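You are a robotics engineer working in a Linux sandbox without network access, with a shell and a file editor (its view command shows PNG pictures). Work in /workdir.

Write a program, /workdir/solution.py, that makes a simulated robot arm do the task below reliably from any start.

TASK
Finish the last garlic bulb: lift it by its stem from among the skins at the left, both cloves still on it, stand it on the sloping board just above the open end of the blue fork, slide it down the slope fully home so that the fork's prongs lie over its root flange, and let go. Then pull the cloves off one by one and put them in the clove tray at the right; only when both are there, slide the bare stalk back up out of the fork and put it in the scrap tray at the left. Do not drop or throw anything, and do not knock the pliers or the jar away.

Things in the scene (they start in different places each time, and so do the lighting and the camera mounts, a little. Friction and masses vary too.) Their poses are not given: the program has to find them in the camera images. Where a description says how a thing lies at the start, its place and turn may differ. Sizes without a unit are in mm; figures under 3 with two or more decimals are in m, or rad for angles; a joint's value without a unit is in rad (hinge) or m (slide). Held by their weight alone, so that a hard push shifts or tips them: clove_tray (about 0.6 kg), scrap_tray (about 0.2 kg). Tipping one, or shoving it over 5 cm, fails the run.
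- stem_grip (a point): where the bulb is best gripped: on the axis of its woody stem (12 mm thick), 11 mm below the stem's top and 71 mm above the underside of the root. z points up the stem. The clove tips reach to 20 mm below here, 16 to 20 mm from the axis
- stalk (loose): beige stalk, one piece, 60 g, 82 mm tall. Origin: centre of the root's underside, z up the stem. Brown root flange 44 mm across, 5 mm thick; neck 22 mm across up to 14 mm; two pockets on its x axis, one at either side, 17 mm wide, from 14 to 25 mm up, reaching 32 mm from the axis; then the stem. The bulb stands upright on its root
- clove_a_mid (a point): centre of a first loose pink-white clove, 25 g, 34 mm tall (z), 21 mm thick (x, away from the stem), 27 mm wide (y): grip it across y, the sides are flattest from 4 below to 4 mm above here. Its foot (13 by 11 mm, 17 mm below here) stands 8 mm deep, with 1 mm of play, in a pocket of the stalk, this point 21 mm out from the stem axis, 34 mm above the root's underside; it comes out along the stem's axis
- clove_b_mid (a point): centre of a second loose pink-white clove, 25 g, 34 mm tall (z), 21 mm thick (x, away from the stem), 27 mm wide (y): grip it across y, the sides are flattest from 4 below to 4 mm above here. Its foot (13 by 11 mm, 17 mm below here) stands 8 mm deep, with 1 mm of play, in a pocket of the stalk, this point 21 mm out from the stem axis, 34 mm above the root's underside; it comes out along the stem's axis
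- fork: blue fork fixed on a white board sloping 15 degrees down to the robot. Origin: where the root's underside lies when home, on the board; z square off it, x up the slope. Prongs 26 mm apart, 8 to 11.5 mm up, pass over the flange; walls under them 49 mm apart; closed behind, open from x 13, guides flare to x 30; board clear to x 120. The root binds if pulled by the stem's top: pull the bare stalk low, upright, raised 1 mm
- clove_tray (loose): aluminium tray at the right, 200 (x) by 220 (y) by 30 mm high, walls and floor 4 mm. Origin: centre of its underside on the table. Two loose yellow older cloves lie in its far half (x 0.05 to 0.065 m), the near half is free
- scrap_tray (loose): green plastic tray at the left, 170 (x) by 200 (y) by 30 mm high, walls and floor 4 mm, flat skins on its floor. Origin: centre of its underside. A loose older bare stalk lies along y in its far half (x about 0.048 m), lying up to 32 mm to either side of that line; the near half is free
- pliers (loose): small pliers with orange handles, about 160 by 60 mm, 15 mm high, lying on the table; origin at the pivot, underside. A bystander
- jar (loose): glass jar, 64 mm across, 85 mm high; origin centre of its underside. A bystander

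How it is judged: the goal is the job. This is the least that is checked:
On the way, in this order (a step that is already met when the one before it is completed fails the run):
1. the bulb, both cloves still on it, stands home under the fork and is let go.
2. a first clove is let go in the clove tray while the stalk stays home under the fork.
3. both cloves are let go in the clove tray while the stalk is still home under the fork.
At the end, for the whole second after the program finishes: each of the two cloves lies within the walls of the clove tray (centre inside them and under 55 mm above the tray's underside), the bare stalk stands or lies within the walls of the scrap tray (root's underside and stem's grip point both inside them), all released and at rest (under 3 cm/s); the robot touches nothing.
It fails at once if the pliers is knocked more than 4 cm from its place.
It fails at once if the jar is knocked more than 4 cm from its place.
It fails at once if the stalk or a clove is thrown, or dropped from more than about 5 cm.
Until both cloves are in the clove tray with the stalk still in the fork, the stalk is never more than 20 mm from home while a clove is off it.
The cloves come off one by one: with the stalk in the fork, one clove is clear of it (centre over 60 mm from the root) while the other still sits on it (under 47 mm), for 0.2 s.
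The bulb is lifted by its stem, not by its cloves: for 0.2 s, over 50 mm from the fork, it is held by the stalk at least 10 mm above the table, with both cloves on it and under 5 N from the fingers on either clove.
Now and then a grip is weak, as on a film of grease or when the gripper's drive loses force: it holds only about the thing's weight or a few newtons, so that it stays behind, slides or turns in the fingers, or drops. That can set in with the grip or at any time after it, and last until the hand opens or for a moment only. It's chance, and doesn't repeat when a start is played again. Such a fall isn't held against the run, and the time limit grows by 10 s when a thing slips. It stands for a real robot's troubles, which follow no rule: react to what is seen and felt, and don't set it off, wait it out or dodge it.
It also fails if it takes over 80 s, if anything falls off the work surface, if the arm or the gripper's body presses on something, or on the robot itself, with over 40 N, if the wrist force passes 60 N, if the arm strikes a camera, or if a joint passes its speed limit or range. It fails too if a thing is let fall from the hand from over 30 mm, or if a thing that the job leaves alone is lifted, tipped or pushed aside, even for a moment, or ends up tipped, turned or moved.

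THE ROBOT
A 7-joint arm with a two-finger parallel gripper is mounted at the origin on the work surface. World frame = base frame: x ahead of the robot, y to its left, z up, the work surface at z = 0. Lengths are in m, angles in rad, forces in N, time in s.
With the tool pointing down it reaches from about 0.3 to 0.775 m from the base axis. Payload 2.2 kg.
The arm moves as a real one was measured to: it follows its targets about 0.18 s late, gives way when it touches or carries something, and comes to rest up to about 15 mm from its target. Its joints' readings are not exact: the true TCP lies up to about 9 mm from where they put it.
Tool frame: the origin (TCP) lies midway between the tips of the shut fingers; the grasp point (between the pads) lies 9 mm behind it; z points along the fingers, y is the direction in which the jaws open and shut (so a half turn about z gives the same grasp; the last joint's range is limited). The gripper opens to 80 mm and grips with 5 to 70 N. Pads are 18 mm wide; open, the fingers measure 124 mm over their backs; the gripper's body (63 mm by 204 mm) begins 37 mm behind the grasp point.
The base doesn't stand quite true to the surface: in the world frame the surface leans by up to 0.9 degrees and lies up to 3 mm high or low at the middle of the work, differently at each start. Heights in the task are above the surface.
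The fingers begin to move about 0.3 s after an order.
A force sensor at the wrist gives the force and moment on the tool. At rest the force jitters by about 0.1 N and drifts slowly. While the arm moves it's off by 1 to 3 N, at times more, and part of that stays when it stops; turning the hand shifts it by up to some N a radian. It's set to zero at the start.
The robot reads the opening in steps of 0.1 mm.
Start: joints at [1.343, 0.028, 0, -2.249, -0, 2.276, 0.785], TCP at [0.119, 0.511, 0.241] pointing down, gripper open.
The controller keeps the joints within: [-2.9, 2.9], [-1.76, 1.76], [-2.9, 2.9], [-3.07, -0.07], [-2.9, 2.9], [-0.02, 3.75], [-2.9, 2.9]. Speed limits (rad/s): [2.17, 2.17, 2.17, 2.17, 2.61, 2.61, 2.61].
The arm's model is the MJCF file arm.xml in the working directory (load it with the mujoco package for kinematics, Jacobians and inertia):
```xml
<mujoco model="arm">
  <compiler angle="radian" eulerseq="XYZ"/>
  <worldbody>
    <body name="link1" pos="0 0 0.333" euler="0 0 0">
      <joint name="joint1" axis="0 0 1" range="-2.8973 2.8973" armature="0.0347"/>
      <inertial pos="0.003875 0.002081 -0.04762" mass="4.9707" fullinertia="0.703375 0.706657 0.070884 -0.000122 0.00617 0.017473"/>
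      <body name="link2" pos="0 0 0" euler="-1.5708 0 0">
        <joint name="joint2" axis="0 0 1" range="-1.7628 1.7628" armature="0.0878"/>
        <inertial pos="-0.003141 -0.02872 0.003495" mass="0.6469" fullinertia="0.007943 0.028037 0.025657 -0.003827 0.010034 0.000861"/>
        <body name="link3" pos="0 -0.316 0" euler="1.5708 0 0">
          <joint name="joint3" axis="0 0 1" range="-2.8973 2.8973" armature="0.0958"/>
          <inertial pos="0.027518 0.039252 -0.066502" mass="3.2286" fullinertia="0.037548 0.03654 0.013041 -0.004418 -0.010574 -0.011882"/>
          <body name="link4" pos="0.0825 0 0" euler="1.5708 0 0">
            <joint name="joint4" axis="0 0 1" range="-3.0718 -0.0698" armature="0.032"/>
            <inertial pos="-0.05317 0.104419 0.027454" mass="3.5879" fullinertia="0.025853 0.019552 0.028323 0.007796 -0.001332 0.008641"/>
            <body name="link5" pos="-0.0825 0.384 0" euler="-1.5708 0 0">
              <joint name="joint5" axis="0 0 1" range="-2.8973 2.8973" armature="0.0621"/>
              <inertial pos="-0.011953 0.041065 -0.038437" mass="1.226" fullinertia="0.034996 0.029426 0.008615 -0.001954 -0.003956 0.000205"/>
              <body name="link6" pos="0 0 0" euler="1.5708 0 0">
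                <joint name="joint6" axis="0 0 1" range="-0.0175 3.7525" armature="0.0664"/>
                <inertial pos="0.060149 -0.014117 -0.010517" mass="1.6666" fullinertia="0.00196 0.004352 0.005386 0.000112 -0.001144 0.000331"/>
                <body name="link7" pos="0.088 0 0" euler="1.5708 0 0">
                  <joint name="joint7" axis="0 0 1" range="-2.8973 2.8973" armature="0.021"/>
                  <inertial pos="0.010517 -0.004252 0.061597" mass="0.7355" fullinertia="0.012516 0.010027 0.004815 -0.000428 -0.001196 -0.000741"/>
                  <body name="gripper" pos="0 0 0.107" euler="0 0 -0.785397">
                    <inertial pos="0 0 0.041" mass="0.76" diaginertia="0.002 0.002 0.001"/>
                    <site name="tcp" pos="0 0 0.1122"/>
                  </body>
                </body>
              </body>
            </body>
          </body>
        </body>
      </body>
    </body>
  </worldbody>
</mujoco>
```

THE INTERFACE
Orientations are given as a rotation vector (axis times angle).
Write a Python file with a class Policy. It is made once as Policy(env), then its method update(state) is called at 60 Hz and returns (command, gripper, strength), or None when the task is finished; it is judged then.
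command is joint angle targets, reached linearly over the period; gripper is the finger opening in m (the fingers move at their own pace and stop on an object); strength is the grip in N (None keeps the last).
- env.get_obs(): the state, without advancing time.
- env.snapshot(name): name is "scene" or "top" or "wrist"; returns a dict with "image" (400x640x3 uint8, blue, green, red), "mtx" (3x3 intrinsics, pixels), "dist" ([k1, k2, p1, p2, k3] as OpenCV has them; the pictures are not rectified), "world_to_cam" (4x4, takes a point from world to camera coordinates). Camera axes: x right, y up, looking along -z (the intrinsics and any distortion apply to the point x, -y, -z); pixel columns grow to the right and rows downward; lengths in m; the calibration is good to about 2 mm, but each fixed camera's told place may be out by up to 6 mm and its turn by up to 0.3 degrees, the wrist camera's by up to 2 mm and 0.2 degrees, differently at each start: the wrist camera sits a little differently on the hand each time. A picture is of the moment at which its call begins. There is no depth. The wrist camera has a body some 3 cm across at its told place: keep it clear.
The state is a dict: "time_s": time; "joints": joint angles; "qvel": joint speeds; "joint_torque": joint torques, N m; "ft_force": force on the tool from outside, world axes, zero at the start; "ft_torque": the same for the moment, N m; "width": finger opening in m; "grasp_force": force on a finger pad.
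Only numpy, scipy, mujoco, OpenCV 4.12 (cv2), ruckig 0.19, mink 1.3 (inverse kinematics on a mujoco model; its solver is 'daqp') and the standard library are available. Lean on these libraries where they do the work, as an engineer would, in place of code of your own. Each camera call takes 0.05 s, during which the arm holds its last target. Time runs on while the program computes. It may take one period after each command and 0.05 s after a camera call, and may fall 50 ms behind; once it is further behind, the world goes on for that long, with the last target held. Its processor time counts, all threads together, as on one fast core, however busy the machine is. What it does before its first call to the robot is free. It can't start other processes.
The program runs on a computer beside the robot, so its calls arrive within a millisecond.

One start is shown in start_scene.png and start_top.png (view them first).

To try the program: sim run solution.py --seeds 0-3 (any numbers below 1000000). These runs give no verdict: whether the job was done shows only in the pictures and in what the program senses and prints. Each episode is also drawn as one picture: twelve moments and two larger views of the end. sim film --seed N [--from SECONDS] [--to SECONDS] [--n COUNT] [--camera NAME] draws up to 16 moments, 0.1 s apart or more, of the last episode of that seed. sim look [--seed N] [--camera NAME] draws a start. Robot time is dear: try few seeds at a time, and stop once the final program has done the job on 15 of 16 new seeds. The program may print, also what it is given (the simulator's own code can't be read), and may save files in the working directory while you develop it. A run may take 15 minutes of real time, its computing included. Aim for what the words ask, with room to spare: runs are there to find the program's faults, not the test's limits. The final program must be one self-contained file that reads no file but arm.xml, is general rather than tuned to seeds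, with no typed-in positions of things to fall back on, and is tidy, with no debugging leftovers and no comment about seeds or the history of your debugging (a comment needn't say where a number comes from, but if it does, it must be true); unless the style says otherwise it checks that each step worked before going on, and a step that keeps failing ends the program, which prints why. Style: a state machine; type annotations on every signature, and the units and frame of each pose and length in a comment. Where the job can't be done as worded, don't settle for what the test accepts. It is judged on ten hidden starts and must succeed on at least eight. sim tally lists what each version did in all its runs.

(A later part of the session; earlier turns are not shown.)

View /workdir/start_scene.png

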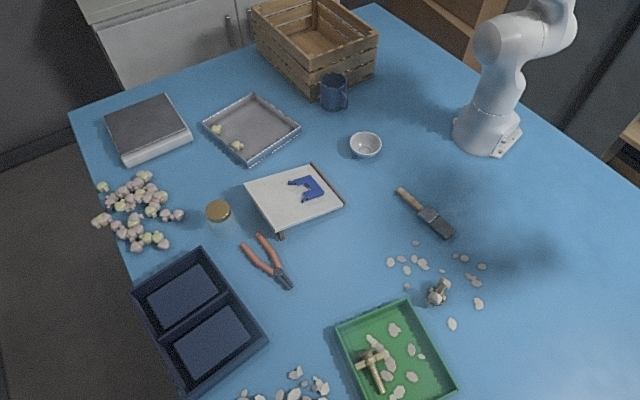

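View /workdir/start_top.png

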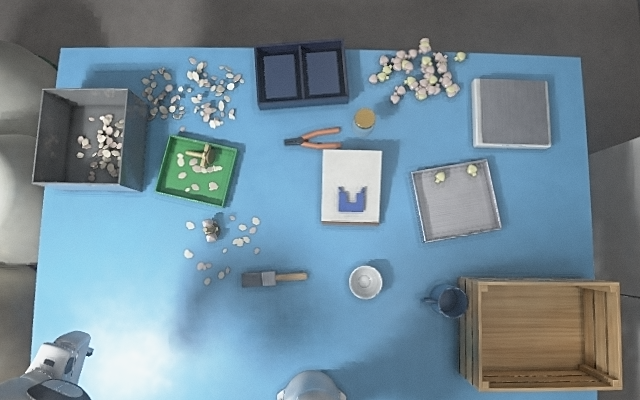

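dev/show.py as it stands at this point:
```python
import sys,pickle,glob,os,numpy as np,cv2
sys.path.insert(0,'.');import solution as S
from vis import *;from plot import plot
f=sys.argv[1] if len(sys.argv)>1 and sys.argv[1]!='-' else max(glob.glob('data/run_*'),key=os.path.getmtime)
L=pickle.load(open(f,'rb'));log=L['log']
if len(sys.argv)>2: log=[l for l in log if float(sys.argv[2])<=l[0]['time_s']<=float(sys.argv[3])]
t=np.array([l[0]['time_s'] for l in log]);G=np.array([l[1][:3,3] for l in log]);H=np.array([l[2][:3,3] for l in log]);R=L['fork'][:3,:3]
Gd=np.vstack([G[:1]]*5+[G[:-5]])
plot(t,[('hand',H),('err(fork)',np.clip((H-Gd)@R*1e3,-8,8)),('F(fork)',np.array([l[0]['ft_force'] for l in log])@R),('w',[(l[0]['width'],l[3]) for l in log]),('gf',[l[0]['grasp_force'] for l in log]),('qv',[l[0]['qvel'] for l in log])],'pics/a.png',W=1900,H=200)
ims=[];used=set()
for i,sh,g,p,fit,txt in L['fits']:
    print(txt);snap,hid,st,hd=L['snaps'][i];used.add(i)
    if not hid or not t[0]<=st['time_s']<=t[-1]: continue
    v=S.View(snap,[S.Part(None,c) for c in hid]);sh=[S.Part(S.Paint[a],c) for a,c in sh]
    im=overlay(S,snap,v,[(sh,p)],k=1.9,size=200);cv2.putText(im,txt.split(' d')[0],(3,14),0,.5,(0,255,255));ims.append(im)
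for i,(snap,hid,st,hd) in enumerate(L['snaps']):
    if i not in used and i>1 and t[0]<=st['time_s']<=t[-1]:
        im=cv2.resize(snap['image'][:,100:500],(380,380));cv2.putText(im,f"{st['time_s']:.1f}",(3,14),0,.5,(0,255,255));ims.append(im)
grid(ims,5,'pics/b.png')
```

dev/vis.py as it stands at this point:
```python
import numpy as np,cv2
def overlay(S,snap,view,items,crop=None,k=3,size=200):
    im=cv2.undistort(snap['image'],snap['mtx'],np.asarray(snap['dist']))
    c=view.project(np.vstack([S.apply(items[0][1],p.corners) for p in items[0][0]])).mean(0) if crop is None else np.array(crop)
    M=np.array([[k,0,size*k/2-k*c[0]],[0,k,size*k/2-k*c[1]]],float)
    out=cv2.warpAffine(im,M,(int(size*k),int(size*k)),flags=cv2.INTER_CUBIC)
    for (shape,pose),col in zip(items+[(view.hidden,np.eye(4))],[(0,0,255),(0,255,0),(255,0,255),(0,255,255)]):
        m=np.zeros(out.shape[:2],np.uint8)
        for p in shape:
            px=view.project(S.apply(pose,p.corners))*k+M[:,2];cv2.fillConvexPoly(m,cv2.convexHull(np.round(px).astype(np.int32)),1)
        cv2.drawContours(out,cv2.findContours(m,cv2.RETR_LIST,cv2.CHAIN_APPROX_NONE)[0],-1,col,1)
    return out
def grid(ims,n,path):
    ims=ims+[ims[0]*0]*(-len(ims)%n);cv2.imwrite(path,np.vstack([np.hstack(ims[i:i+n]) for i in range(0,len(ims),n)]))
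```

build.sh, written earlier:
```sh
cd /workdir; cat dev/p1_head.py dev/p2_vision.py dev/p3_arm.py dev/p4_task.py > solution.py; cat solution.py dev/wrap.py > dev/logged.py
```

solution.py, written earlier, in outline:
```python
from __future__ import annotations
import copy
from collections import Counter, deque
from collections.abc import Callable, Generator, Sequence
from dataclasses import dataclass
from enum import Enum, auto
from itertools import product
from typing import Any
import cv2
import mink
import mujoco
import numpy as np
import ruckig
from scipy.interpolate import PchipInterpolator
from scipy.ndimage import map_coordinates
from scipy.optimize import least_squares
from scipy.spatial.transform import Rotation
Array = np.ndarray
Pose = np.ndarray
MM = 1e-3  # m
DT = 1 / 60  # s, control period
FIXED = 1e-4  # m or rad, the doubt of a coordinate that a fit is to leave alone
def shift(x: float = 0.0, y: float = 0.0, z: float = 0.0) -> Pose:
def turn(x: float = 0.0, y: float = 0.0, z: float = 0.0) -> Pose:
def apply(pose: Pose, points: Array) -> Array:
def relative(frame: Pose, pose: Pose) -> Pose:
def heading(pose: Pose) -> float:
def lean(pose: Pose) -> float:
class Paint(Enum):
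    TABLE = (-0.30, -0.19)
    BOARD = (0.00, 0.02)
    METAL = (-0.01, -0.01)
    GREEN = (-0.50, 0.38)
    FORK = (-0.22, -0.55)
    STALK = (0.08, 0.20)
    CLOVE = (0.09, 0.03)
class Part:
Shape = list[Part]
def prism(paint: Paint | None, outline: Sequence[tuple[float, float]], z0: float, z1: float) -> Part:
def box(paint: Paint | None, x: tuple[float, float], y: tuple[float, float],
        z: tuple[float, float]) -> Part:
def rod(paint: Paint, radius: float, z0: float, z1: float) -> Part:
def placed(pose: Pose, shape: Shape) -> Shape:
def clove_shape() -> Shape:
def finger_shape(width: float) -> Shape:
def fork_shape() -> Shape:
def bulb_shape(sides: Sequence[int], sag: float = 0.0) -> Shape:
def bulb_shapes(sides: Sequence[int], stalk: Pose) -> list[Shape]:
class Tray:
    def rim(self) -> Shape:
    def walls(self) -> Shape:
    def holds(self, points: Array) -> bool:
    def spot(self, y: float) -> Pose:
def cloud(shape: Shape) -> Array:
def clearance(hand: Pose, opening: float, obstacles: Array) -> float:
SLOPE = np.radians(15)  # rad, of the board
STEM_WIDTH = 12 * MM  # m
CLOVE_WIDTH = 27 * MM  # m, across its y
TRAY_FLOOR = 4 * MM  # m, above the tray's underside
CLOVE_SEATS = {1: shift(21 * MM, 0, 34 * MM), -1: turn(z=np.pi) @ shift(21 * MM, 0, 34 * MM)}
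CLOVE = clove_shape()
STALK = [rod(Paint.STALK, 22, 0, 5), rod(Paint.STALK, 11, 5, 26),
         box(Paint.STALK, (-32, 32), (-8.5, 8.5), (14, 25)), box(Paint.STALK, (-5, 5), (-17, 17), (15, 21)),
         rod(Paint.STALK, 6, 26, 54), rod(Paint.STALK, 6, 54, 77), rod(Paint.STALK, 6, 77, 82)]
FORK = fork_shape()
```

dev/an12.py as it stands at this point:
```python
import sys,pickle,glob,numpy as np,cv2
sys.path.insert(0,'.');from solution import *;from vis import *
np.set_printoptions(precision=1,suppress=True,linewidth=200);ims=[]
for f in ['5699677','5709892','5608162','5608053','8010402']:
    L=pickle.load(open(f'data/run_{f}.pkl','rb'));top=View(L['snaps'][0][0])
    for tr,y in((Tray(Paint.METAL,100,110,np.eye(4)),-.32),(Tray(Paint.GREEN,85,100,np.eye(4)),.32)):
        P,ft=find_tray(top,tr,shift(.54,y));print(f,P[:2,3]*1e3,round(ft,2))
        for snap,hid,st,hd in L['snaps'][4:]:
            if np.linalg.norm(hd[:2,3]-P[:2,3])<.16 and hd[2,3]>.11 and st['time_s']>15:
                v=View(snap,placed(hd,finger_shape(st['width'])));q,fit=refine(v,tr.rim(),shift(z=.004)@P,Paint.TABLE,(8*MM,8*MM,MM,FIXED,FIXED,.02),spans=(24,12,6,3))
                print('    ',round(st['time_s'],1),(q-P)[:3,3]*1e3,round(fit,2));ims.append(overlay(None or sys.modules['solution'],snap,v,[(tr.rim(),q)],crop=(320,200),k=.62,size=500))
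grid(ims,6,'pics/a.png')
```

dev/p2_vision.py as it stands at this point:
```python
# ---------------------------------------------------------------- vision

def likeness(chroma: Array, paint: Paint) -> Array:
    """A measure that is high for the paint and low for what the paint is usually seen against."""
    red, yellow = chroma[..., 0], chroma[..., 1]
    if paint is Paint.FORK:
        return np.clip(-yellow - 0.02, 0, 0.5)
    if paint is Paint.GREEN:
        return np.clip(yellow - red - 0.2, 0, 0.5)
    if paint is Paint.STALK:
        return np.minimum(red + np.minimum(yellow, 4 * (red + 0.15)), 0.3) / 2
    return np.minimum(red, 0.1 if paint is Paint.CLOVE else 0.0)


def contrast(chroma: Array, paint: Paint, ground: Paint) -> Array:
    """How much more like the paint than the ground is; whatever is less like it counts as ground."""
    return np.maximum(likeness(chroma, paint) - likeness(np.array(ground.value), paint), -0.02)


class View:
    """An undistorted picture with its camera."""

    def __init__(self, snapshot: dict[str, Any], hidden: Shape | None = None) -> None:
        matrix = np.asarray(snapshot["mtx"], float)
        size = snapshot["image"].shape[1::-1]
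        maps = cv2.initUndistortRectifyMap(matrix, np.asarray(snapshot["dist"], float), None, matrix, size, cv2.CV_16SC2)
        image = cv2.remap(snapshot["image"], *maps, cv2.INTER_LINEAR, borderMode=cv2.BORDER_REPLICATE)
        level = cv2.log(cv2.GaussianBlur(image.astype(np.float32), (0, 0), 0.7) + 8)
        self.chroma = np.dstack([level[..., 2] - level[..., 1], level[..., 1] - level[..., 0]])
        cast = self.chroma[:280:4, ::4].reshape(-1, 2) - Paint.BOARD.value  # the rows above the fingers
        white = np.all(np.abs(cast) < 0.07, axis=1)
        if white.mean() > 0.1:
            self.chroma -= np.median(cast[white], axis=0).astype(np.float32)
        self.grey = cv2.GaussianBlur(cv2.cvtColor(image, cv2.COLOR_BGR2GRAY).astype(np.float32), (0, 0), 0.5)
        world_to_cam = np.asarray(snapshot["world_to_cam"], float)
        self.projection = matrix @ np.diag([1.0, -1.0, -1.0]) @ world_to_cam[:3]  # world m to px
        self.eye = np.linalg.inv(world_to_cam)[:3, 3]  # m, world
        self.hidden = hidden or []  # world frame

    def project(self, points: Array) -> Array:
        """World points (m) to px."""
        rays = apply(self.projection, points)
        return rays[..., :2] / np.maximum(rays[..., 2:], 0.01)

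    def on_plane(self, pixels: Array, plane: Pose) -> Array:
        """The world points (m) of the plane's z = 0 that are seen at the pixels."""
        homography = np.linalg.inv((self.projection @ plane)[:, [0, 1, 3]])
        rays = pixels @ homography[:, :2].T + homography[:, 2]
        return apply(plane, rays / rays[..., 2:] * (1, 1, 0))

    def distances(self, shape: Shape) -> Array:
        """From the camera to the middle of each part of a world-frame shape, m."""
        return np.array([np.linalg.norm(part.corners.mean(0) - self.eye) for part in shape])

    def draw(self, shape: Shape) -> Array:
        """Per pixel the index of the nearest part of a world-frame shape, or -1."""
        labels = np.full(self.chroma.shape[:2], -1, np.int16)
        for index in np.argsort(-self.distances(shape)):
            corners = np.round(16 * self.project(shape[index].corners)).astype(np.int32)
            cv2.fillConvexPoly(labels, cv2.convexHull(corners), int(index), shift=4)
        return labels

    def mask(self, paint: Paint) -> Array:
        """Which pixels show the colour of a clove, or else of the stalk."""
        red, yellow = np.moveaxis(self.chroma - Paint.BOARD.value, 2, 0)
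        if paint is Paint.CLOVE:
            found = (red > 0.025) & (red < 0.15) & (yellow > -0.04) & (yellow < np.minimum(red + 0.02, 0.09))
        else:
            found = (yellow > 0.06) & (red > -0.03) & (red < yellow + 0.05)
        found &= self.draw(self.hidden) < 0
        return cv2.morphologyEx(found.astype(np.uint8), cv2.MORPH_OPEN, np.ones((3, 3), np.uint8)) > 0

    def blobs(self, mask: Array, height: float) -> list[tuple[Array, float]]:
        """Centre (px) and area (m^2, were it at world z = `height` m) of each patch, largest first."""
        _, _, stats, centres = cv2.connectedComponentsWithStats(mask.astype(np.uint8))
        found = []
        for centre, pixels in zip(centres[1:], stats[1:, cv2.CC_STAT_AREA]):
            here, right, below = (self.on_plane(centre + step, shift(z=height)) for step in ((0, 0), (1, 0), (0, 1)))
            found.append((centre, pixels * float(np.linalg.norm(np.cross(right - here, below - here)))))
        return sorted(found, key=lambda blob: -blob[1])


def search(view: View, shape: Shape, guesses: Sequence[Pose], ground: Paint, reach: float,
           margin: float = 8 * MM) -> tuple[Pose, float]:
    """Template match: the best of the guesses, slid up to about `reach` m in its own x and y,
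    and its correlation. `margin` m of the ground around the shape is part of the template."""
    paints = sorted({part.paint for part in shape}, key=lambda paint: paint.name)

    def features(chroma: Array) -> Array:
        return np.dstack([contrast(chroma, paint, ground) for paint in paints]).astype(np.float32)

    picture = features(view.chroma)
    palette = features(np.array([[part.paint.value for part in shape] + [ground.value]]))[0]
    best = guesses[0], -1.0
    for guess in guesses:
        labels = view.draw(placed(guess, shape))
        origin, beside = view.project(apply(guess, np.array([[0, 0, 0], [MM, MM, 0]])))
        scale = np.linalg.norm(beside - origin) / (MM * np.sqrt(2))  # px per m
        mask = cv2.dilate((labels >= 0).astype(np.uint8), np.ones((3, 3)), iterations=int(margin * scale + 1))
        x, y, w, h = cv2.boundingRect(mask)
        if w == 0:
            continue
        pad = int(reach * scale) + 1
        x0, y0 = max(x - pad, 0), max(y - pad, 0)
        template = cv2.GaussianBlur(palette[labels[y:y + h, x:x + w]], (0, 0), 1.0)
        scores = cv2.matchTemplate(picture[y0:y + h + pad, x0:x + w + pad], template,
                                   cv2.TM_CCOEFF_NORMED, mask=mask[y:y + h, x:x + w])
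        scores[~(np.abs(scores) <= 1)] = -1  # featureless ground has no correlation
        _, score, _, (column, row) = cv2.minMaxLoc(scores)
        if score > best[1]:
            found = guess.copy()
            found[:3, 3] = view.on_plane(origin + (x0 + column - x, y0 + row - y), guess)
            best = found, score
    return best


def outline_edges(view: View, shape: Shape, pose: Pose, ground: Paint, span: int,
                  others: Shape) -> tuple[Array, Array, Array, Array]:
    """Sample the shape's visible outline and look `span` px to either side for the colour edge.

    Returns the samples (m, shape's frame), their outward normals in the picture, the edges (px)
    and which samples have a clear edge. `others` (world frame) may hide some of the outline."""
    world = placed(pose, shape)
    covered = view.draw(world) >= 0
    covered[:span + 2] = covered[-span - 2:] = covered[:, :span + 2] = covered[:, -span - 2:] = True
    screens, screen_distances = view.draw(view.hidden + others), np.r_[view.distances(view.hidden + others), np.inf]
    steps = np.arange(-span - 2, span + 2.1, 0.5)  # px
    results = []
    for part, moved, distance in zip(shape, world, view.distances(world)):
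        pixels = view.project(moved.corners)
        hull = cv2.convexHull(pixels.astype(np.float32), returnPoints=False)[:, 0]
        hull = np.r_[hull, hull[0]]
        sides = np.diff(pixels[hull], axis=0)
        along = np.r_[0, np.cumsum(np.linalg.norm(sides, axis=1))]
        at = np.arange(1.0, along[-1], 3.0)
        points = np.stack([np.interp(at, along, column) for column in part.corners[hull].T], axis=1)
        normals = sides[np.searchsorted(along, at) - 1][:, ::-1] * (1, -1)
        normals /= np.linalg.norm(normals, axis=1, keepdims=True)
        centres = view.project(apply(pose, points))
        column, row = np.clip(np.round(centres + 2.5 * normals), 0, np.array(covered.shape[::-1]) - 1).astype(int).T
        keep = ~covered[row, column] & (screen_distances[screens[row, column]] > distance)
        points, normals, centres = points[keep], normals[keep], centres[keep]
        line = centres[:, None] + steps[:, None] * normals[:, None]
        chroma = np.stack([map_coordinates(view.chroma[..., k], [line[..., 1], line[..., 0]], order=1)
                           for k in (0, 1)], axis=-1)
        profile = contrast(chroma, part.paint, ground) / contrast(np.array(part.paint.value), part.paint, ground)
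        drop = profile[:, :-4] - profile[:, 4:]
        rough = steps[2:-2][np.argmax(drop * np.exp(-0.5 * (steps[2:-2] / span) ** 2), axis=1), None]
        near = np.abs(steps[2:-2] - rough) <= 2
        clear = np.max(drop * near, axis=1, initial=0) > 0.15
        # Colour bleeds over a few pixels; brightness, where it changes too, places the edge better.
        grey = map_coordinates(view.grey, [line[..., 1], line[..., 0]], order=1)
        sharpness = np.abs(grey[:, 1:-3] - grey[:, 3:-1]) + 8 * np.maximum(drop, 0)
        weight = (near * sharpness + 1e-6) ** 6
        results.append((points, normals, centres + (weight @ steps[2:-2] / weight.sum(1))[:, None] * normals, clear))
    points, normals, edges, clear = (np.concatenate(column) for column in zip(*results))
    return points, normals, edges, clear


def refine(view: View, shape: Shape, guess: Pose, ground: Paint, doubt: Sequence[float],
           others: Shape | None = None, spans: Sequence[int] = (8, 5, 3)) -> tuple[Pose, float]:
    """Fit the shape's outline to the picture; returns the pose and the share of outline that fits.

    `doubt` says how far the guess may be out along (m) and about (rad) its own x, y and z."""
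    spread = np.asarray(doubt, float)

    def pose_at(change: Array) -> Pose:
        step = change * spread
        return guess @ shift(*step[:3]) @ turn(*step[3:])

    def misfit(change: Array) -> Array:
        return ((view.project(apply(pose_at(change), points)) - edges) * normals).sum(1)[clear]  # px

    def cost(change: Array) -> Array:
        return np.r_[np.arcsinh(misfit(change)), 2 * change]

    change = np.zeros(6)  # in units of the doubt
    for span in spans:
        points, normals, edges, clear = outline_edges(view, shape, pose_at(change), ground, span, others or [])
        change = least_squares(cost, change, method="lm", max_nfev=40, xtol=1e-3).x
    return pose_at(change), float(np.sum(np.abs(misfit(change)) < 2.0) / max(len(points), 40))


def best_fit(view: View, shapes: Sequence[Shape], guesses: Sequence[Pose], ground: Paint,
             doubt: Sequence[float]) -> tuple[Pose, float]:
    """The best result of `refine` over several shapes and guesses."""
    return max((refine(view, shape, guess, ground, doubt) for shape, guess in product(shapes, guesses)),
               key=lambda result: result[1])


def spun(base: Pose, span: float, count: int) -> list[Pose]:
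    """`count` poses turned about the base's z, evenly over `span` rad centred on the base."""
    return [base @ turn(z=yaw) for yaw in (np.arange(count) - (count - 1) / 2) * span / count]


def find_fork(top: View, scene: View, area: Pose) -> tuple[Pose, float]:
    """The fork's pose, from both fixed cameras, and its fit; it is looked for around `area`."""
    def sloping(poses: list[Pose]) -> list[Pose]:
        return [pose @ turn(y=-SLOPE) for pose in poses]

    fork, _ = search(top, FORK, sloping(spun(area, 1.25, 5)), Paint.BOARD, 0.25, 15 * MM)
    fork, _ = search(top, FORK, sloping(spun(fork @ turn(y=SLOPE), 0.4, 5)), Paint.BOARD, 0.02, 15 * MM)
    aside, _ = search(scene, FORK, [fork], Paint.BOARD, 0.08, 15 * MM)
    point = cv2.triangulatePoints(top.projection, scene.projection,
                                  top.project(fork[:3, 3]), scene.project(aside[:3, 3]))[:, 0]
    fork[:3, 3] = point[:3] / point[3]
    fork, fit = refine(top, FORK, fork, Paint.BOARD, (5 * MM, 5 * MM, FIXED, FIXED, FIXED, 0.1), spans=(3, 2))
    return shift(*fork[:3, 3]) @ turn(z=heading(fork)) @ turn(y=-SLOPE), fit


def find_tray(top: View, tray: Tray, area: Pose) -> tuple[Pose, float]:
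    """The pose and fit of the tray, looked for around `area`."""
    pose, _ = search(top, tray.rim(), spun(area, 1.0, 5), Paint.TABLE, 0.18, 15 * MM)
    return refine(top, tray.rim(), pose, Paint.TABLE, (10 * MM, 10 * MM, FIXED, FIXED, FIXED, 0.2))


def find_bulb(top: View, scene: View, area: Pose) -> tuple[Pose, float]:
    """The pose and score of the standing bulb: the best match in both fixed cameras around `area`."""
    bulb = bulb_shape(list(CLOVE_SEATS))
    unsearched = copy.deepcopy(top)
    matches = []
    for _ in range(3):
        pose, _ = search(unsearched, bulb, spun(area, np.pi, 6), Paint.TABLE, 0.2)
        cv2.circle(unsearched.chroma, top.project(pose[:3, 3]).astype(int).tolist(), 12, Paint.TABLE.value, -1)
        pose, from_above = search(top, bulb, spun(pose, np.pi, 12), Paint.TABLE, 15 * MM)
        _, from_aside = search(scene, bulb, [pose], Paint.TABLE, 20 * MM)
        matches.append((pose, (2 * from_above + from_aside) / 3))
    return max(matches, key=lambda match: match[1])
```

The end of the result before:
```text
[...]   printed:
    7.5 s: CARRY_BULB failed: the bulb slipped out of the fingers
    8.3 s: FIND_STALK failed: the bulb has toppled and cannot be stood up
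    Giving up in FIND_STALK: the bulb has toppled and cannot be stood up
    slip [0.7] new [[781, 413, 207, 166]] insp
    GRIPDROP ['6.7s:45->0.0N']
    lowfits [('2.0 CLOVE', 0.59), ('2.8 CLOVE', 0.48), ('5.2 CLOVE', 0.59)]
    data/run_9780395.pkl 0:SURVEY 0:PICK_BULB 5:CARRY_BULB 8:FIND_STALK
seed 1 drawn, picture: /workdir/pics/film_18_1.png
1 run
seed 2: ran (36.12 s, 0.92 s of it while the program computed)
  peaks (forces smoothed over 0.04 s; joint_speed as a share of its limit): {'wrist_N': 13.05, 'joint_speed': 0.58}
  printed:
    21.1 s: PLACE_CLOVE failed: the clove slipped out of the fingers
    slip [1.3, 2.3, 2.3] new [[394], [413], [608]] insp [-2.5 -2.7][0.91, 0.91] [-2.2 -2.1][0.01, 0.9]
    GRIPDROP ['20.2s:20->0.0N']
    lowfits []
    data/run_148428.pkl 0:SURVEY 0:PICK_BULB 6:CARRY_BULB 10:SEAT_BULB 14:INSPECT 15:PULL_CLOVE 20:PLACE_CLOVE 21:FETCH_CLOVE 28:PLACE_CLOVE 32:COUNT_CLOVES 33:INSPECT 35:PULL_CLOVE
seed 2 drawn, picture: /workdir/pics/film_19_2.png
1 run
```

```bash
cd /workdir; python dev/show.py data/run_9780395.pkl; cp pics/b.png pics/c.png; python dev/show.py data/run_148428.pkl 10 35 | tail -12
```

View /workdir/pics/c.png

View /workdir/pics/a.png

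View /workdir/pics/film_19_2.png

```text
0.0 FORK f0.99 d[-1.2  3.6  0. ] r[-0.   0.  -1.8]
0.0 METAL f1.00 d[-0.6 -0.3 -0. ] r[ 0.   0.  -5.5]
0.0 GREEN f0.99 d[-0.   1.6 -0. ] r[-0.   0.   2.9]
2.0 CLOVE f0.59 d[3.4 1.1 5.2] r[-0.  -0.   0.1]
2.8 CLOVE f0.48 d[-0.   0.3 -0.4] r[ 0. -0. -0.]
5.2 CLOVE f0.59 d[ 0.  -2.6  0.7] r[ 0.1 -0.1  0.1]
5.2 CLOVE f0.59 d[-0.  -2.5 -7.3] r[ 0.1 -0.2  0. ]
5.2 CLOVE f0.42 d[ -0.   -2.7 -13.3] r[ 0.1 -0.8 -0.2]
8.3 GREEN f0.81 d[ 4.3 -2.6  4.5] r[ 0. -0.  1.]
8.3 CLOVE f0.15 d[-2.1 -1.1  0.4] r[ 0.6  3.5 -2.2]
8.3 CLOVE f0.70 d[-1.3  0.6  5. ] r[2.1 1.8 1. ]
8.3 CLOVE f0.41 d[-2.2  6.5  0.1] r[ 6.2  1.2 -0.4]
8.3 CLOVE f0.69 d[-2.5  0.8  0.4] r[2.3 1.6 1.7]
8.3 CLOVE f0.17 d[ 0.2 -1.4  2.5] r[ 1.   1.7 -4.4]
8.3 CLOVE f0.36 d[-3.7  2.   1.3] r[2.7 0.8 0.1]
9.7 CLOVE f0.85 d[-0.1 -1.1 -5.7] r[ 0.  -0.3  0.2]
9.7 CLOVE f0.73 d[ -0.2  -1.  -11.1] r[ 0.1 -1.2 -0.2]
14.6 CLOVE f0.82 d[ 0.7 -2.9  0. ] r[-0.  -0.   2.6]
14.6 CLOVE f0.80 d[ 0.6 -2.7  0. ] r[-0.  -0.   3.7]
14.6 FORK f0.95 d[-1.3 -1.2  0. ] r[-0. -0. -0.]
22.1 METAL f0.97 d[ 1.7 -7.4  1.5] r[-0.  -0.   0.3]
23.2 METAL f1.00 d[-1.9  0.6 -1.6] r[-0.  -0.   0.3]
29.2 METAL f0.97 d[-0.6 -0.5 -0.7] r[-0.  -0.   0.3]
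33.1 METAL f1.00 d[-1.9 -1.4 -0.8] r[-0. -0.  0.]
34.6 CLOVE f0.79 d[0.5 1.2 0. ] r[ 0.  -0.   7.5]
34.6 CLOVE f0.82 d[0.6 0.9 0. ] r[-0.   0.   6.5]
34.6 FORK f0.86 d[-1.2 -0.8  0. ] r[-0.  0.  0.]
```

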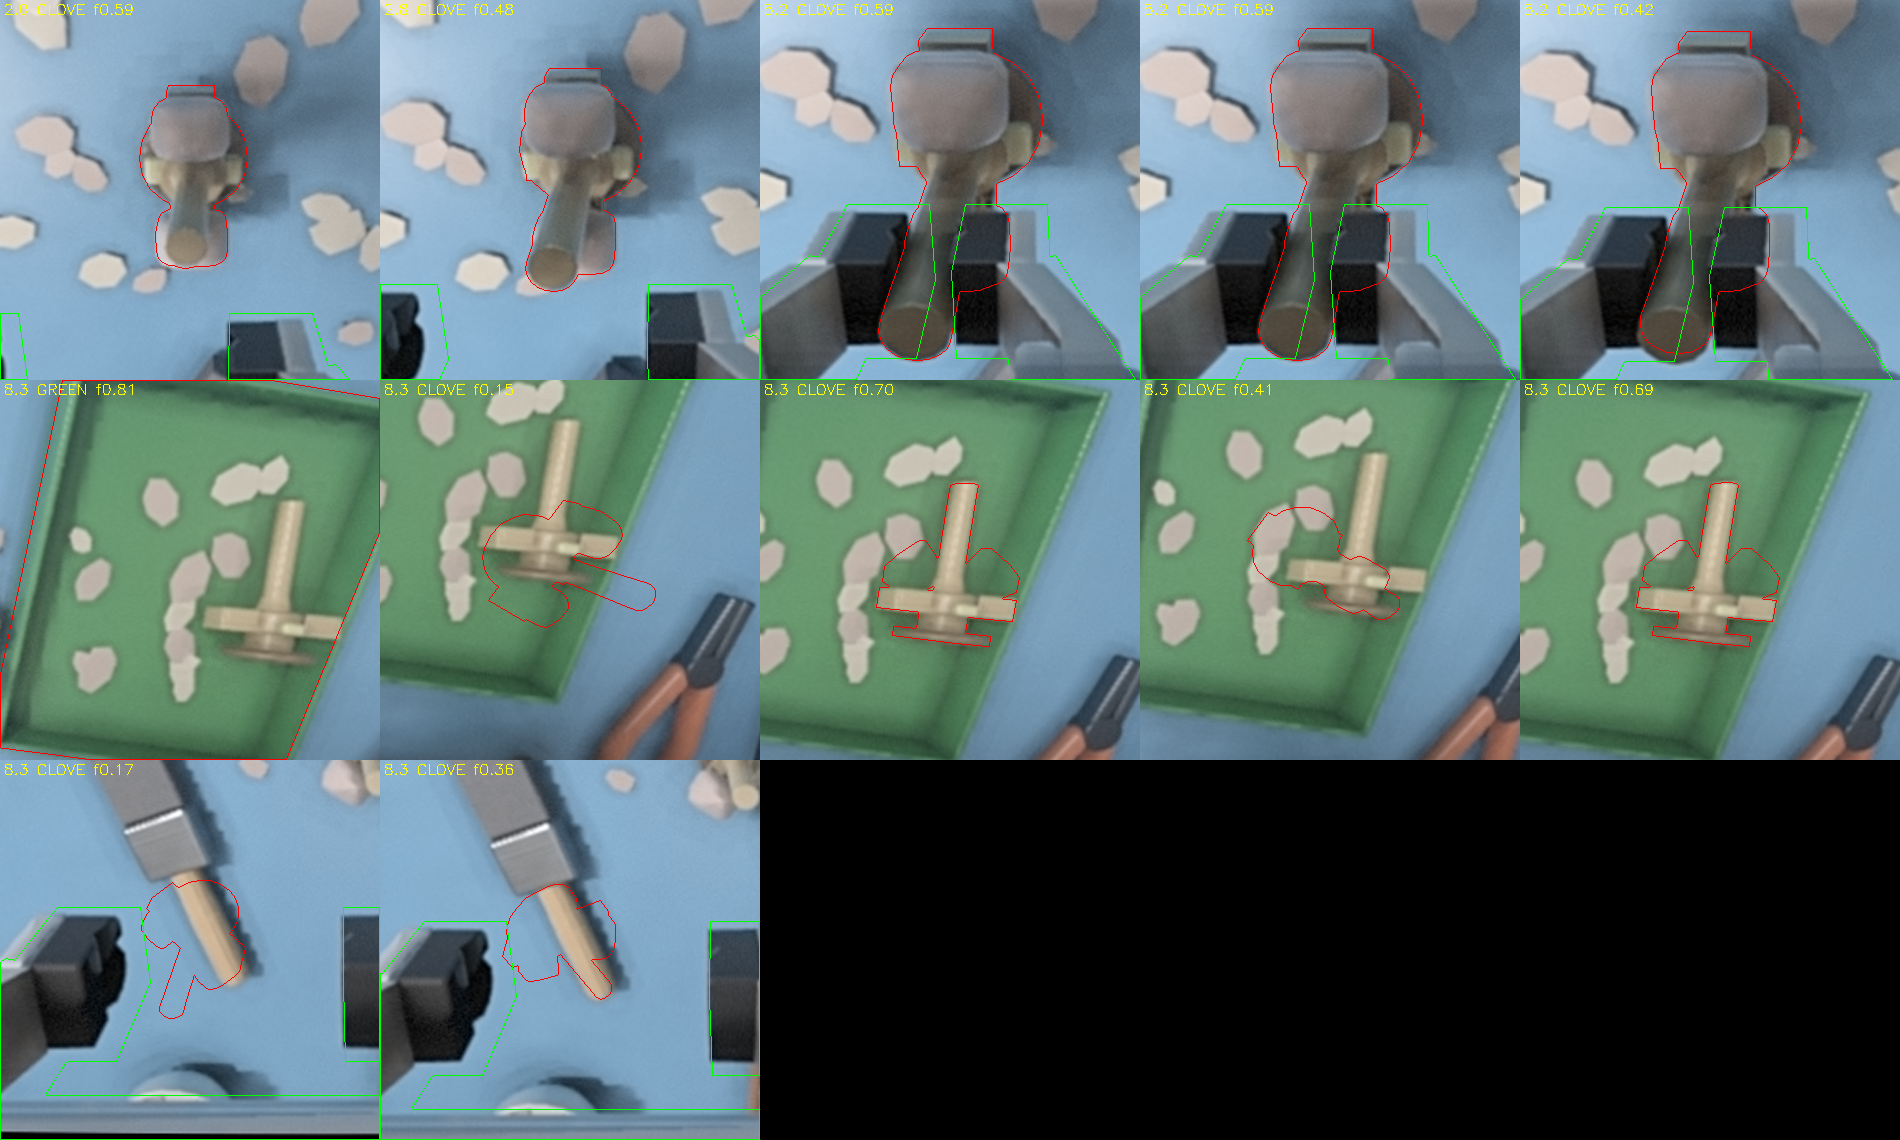

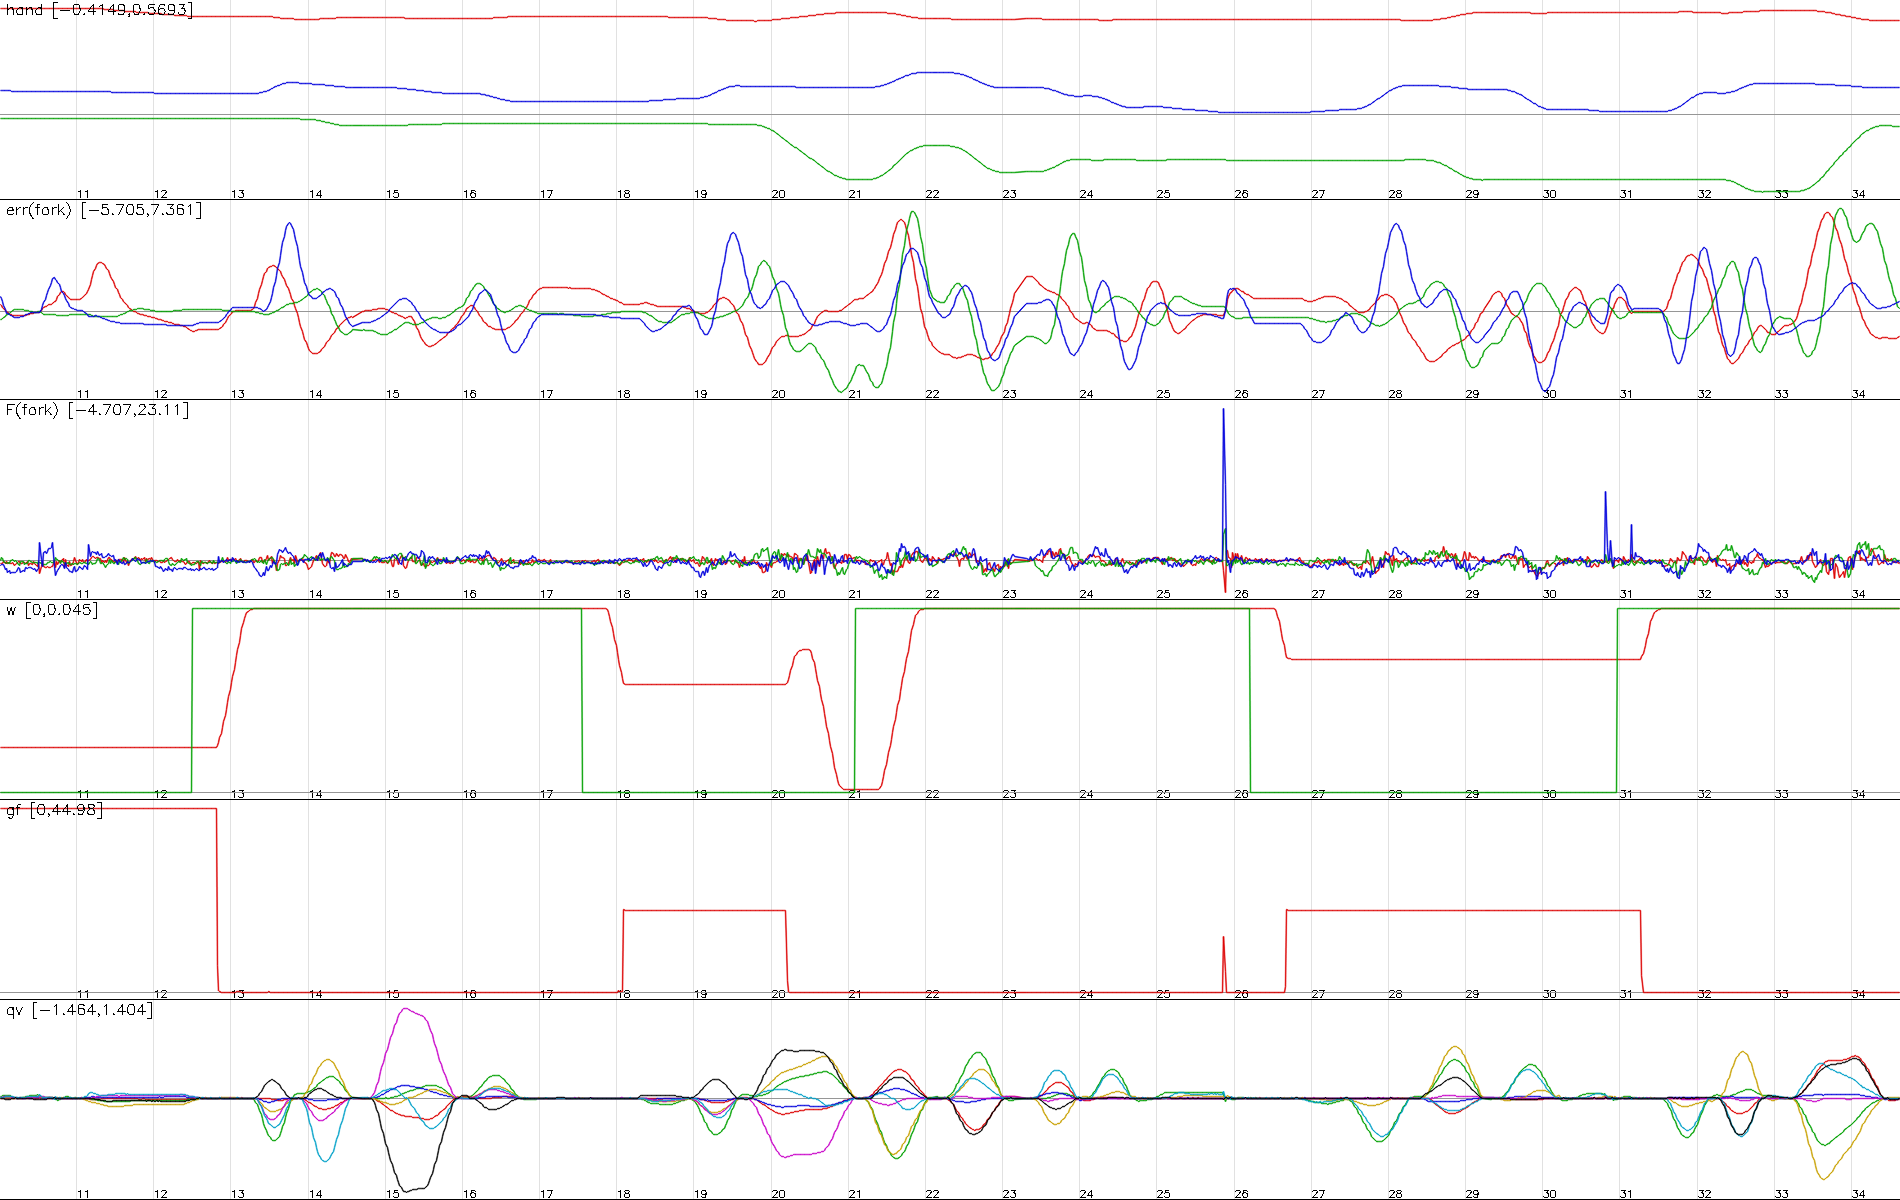

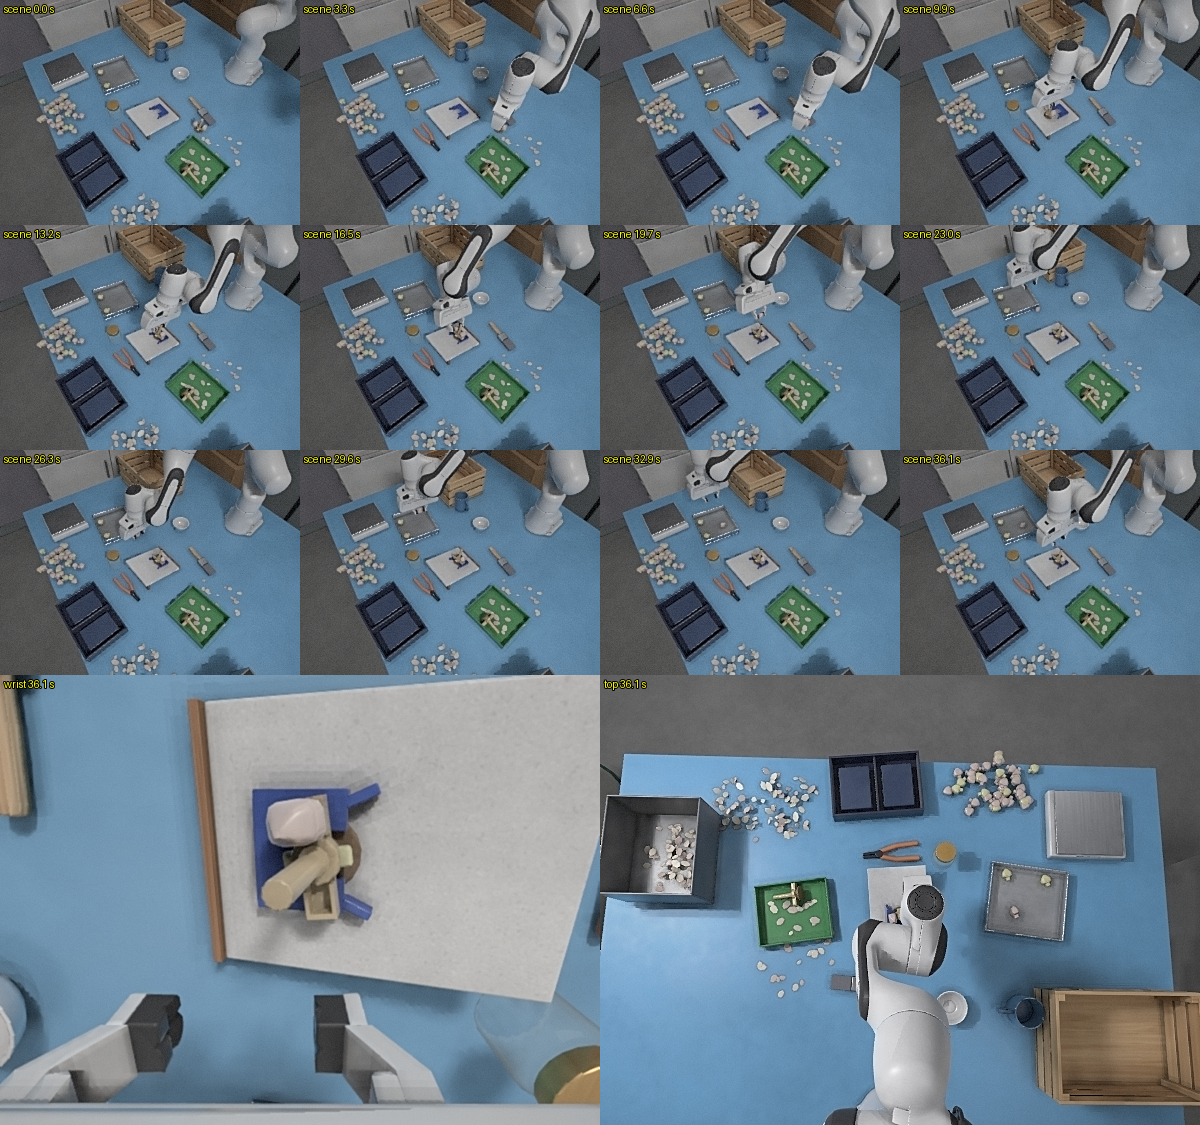

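```bash
cd /workdir; sed -i 's/np.abs(misfit(change)) < 2.0/np.abs(misfit(change)) < 3.0/' dev/p2_vision.py; sh dev/build.sh; cat > dev/an13.py <<'E'
import sys,pickle,glob,numpy as np,cv2
sys.path.insert(0,'.');import solution as S;from solution import *;from vis import *
np.set_printoptions(precision=2,suppress=True,linewidth=200);B=bulb_shape([-1,1])
for f in ['9780395','5699677','5709892','5608162','5608053','8010402']:
    L=pickle.load(open(f'data/run_{f}.pkl','rb'));o=[]
    for i,sh,g,p,fit,txt in L['fits'][3:5]:
        snap,hid,st,hd=L['snaps'][i];v=View(snap,placed(hd,finger_shape(st['width'])))
        _,sc=search(v,B,[p],Paint.TABLE,.01);q,ft=refine(v,B,p,Paint.TABLE,(.003,.003,.006,.003,.003,.1));cl=outline_edges(v,B,q,Paint.TABLE,3,[])[3].mean();o+=[sc,ft,cl]
    print(f,np.array(o))
ims=[]
for f,t,shape in (('9780395',8.3,B),('8010402',59.5,STALK)):
    L=pickle.load(open(f'data/run_{f}.pkl','rb'));snap,hid,st,hd=min(L['snaps'],key=lambda s:abs(s[2]['time_s']-t));v=View(snap,placed(hd,finger_shape(st['width'])))
    for c,a in v.blobs(v.mask(Paint.STALK),.02)[:6]:
        place=shift(*v.on_plane(c,shift(z=.015))[:2],.004)
        for rest,span,count in ((np.eye(4),np.pi,10),(LYING_STALK,2*np.pi,24)):
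            fd,sc=search(v,placed(rest,shape),spun(place,span,count),Paint.BOARD,.035);q,ft=refine(v,shape,fd@rest,Paint.BOARD,(.004,)*3+(.1,)*3);print(c.round(),int(a*1e6),count,round(sc,2),round(ft,2))
    ims.append(snap['image'])
cv2.imwrite('pics/a.png',np.hstack(ims))
E
python dev/an13.py
```

View /workdir/pics/a.png

```text
9780395 [0.88 0.62 0.62 0.89 0.54 0.6 ]
5699677 [0.95 0.94 1.   0.87 0.94 0.94]
5709892 [0.78 0.66 0.69 0.79 0.72 0.75]
5608162 [0.75 0.7  0.72 0.76 0.64 0.65]
5608053 [0.86 0.83 0.86 0.85 0.82 0.83]
8010402 [0.98 0.99 1.   0.97 0.99 0.99]
[514. 170.] 2098 10 0.45 0.56
[514. 170.] 2098 24 0.68 0.72
[257. 288.] 1386 10 0.35 0.13
[257. 288.] 1386 24 0.5 0.22
[338. 195.] 808 10 0.83 0.73
[338. 195.] 808 24 0.62 0.23
[480. 148.] 15 10 0.46 0.27
[480. 148.] 15 24 0.57 0.73
[398. 142.] 2165 10 0.61 0.62
[398. 142.] 2165 24 0.89 0.97
[408. 277.] 1731 10 0.46 0.34
[408. 277.] 1731 24 0.73 0.89
[181. 369.] 412 10 0.42 0.03
[181. 369.] 412 24 0.46 0.07
[426. 334.] 266 10 0.33 0.34
[426. 334.] 266 24 0.42 0.46
[272. 342.] 44 10 0.33 0.31
[272. 342.] 44 24 0.42 0.22
[275. 352.] 39 10 0.4 0.45
[275. 352.] 39 24 0.42 0.23
```

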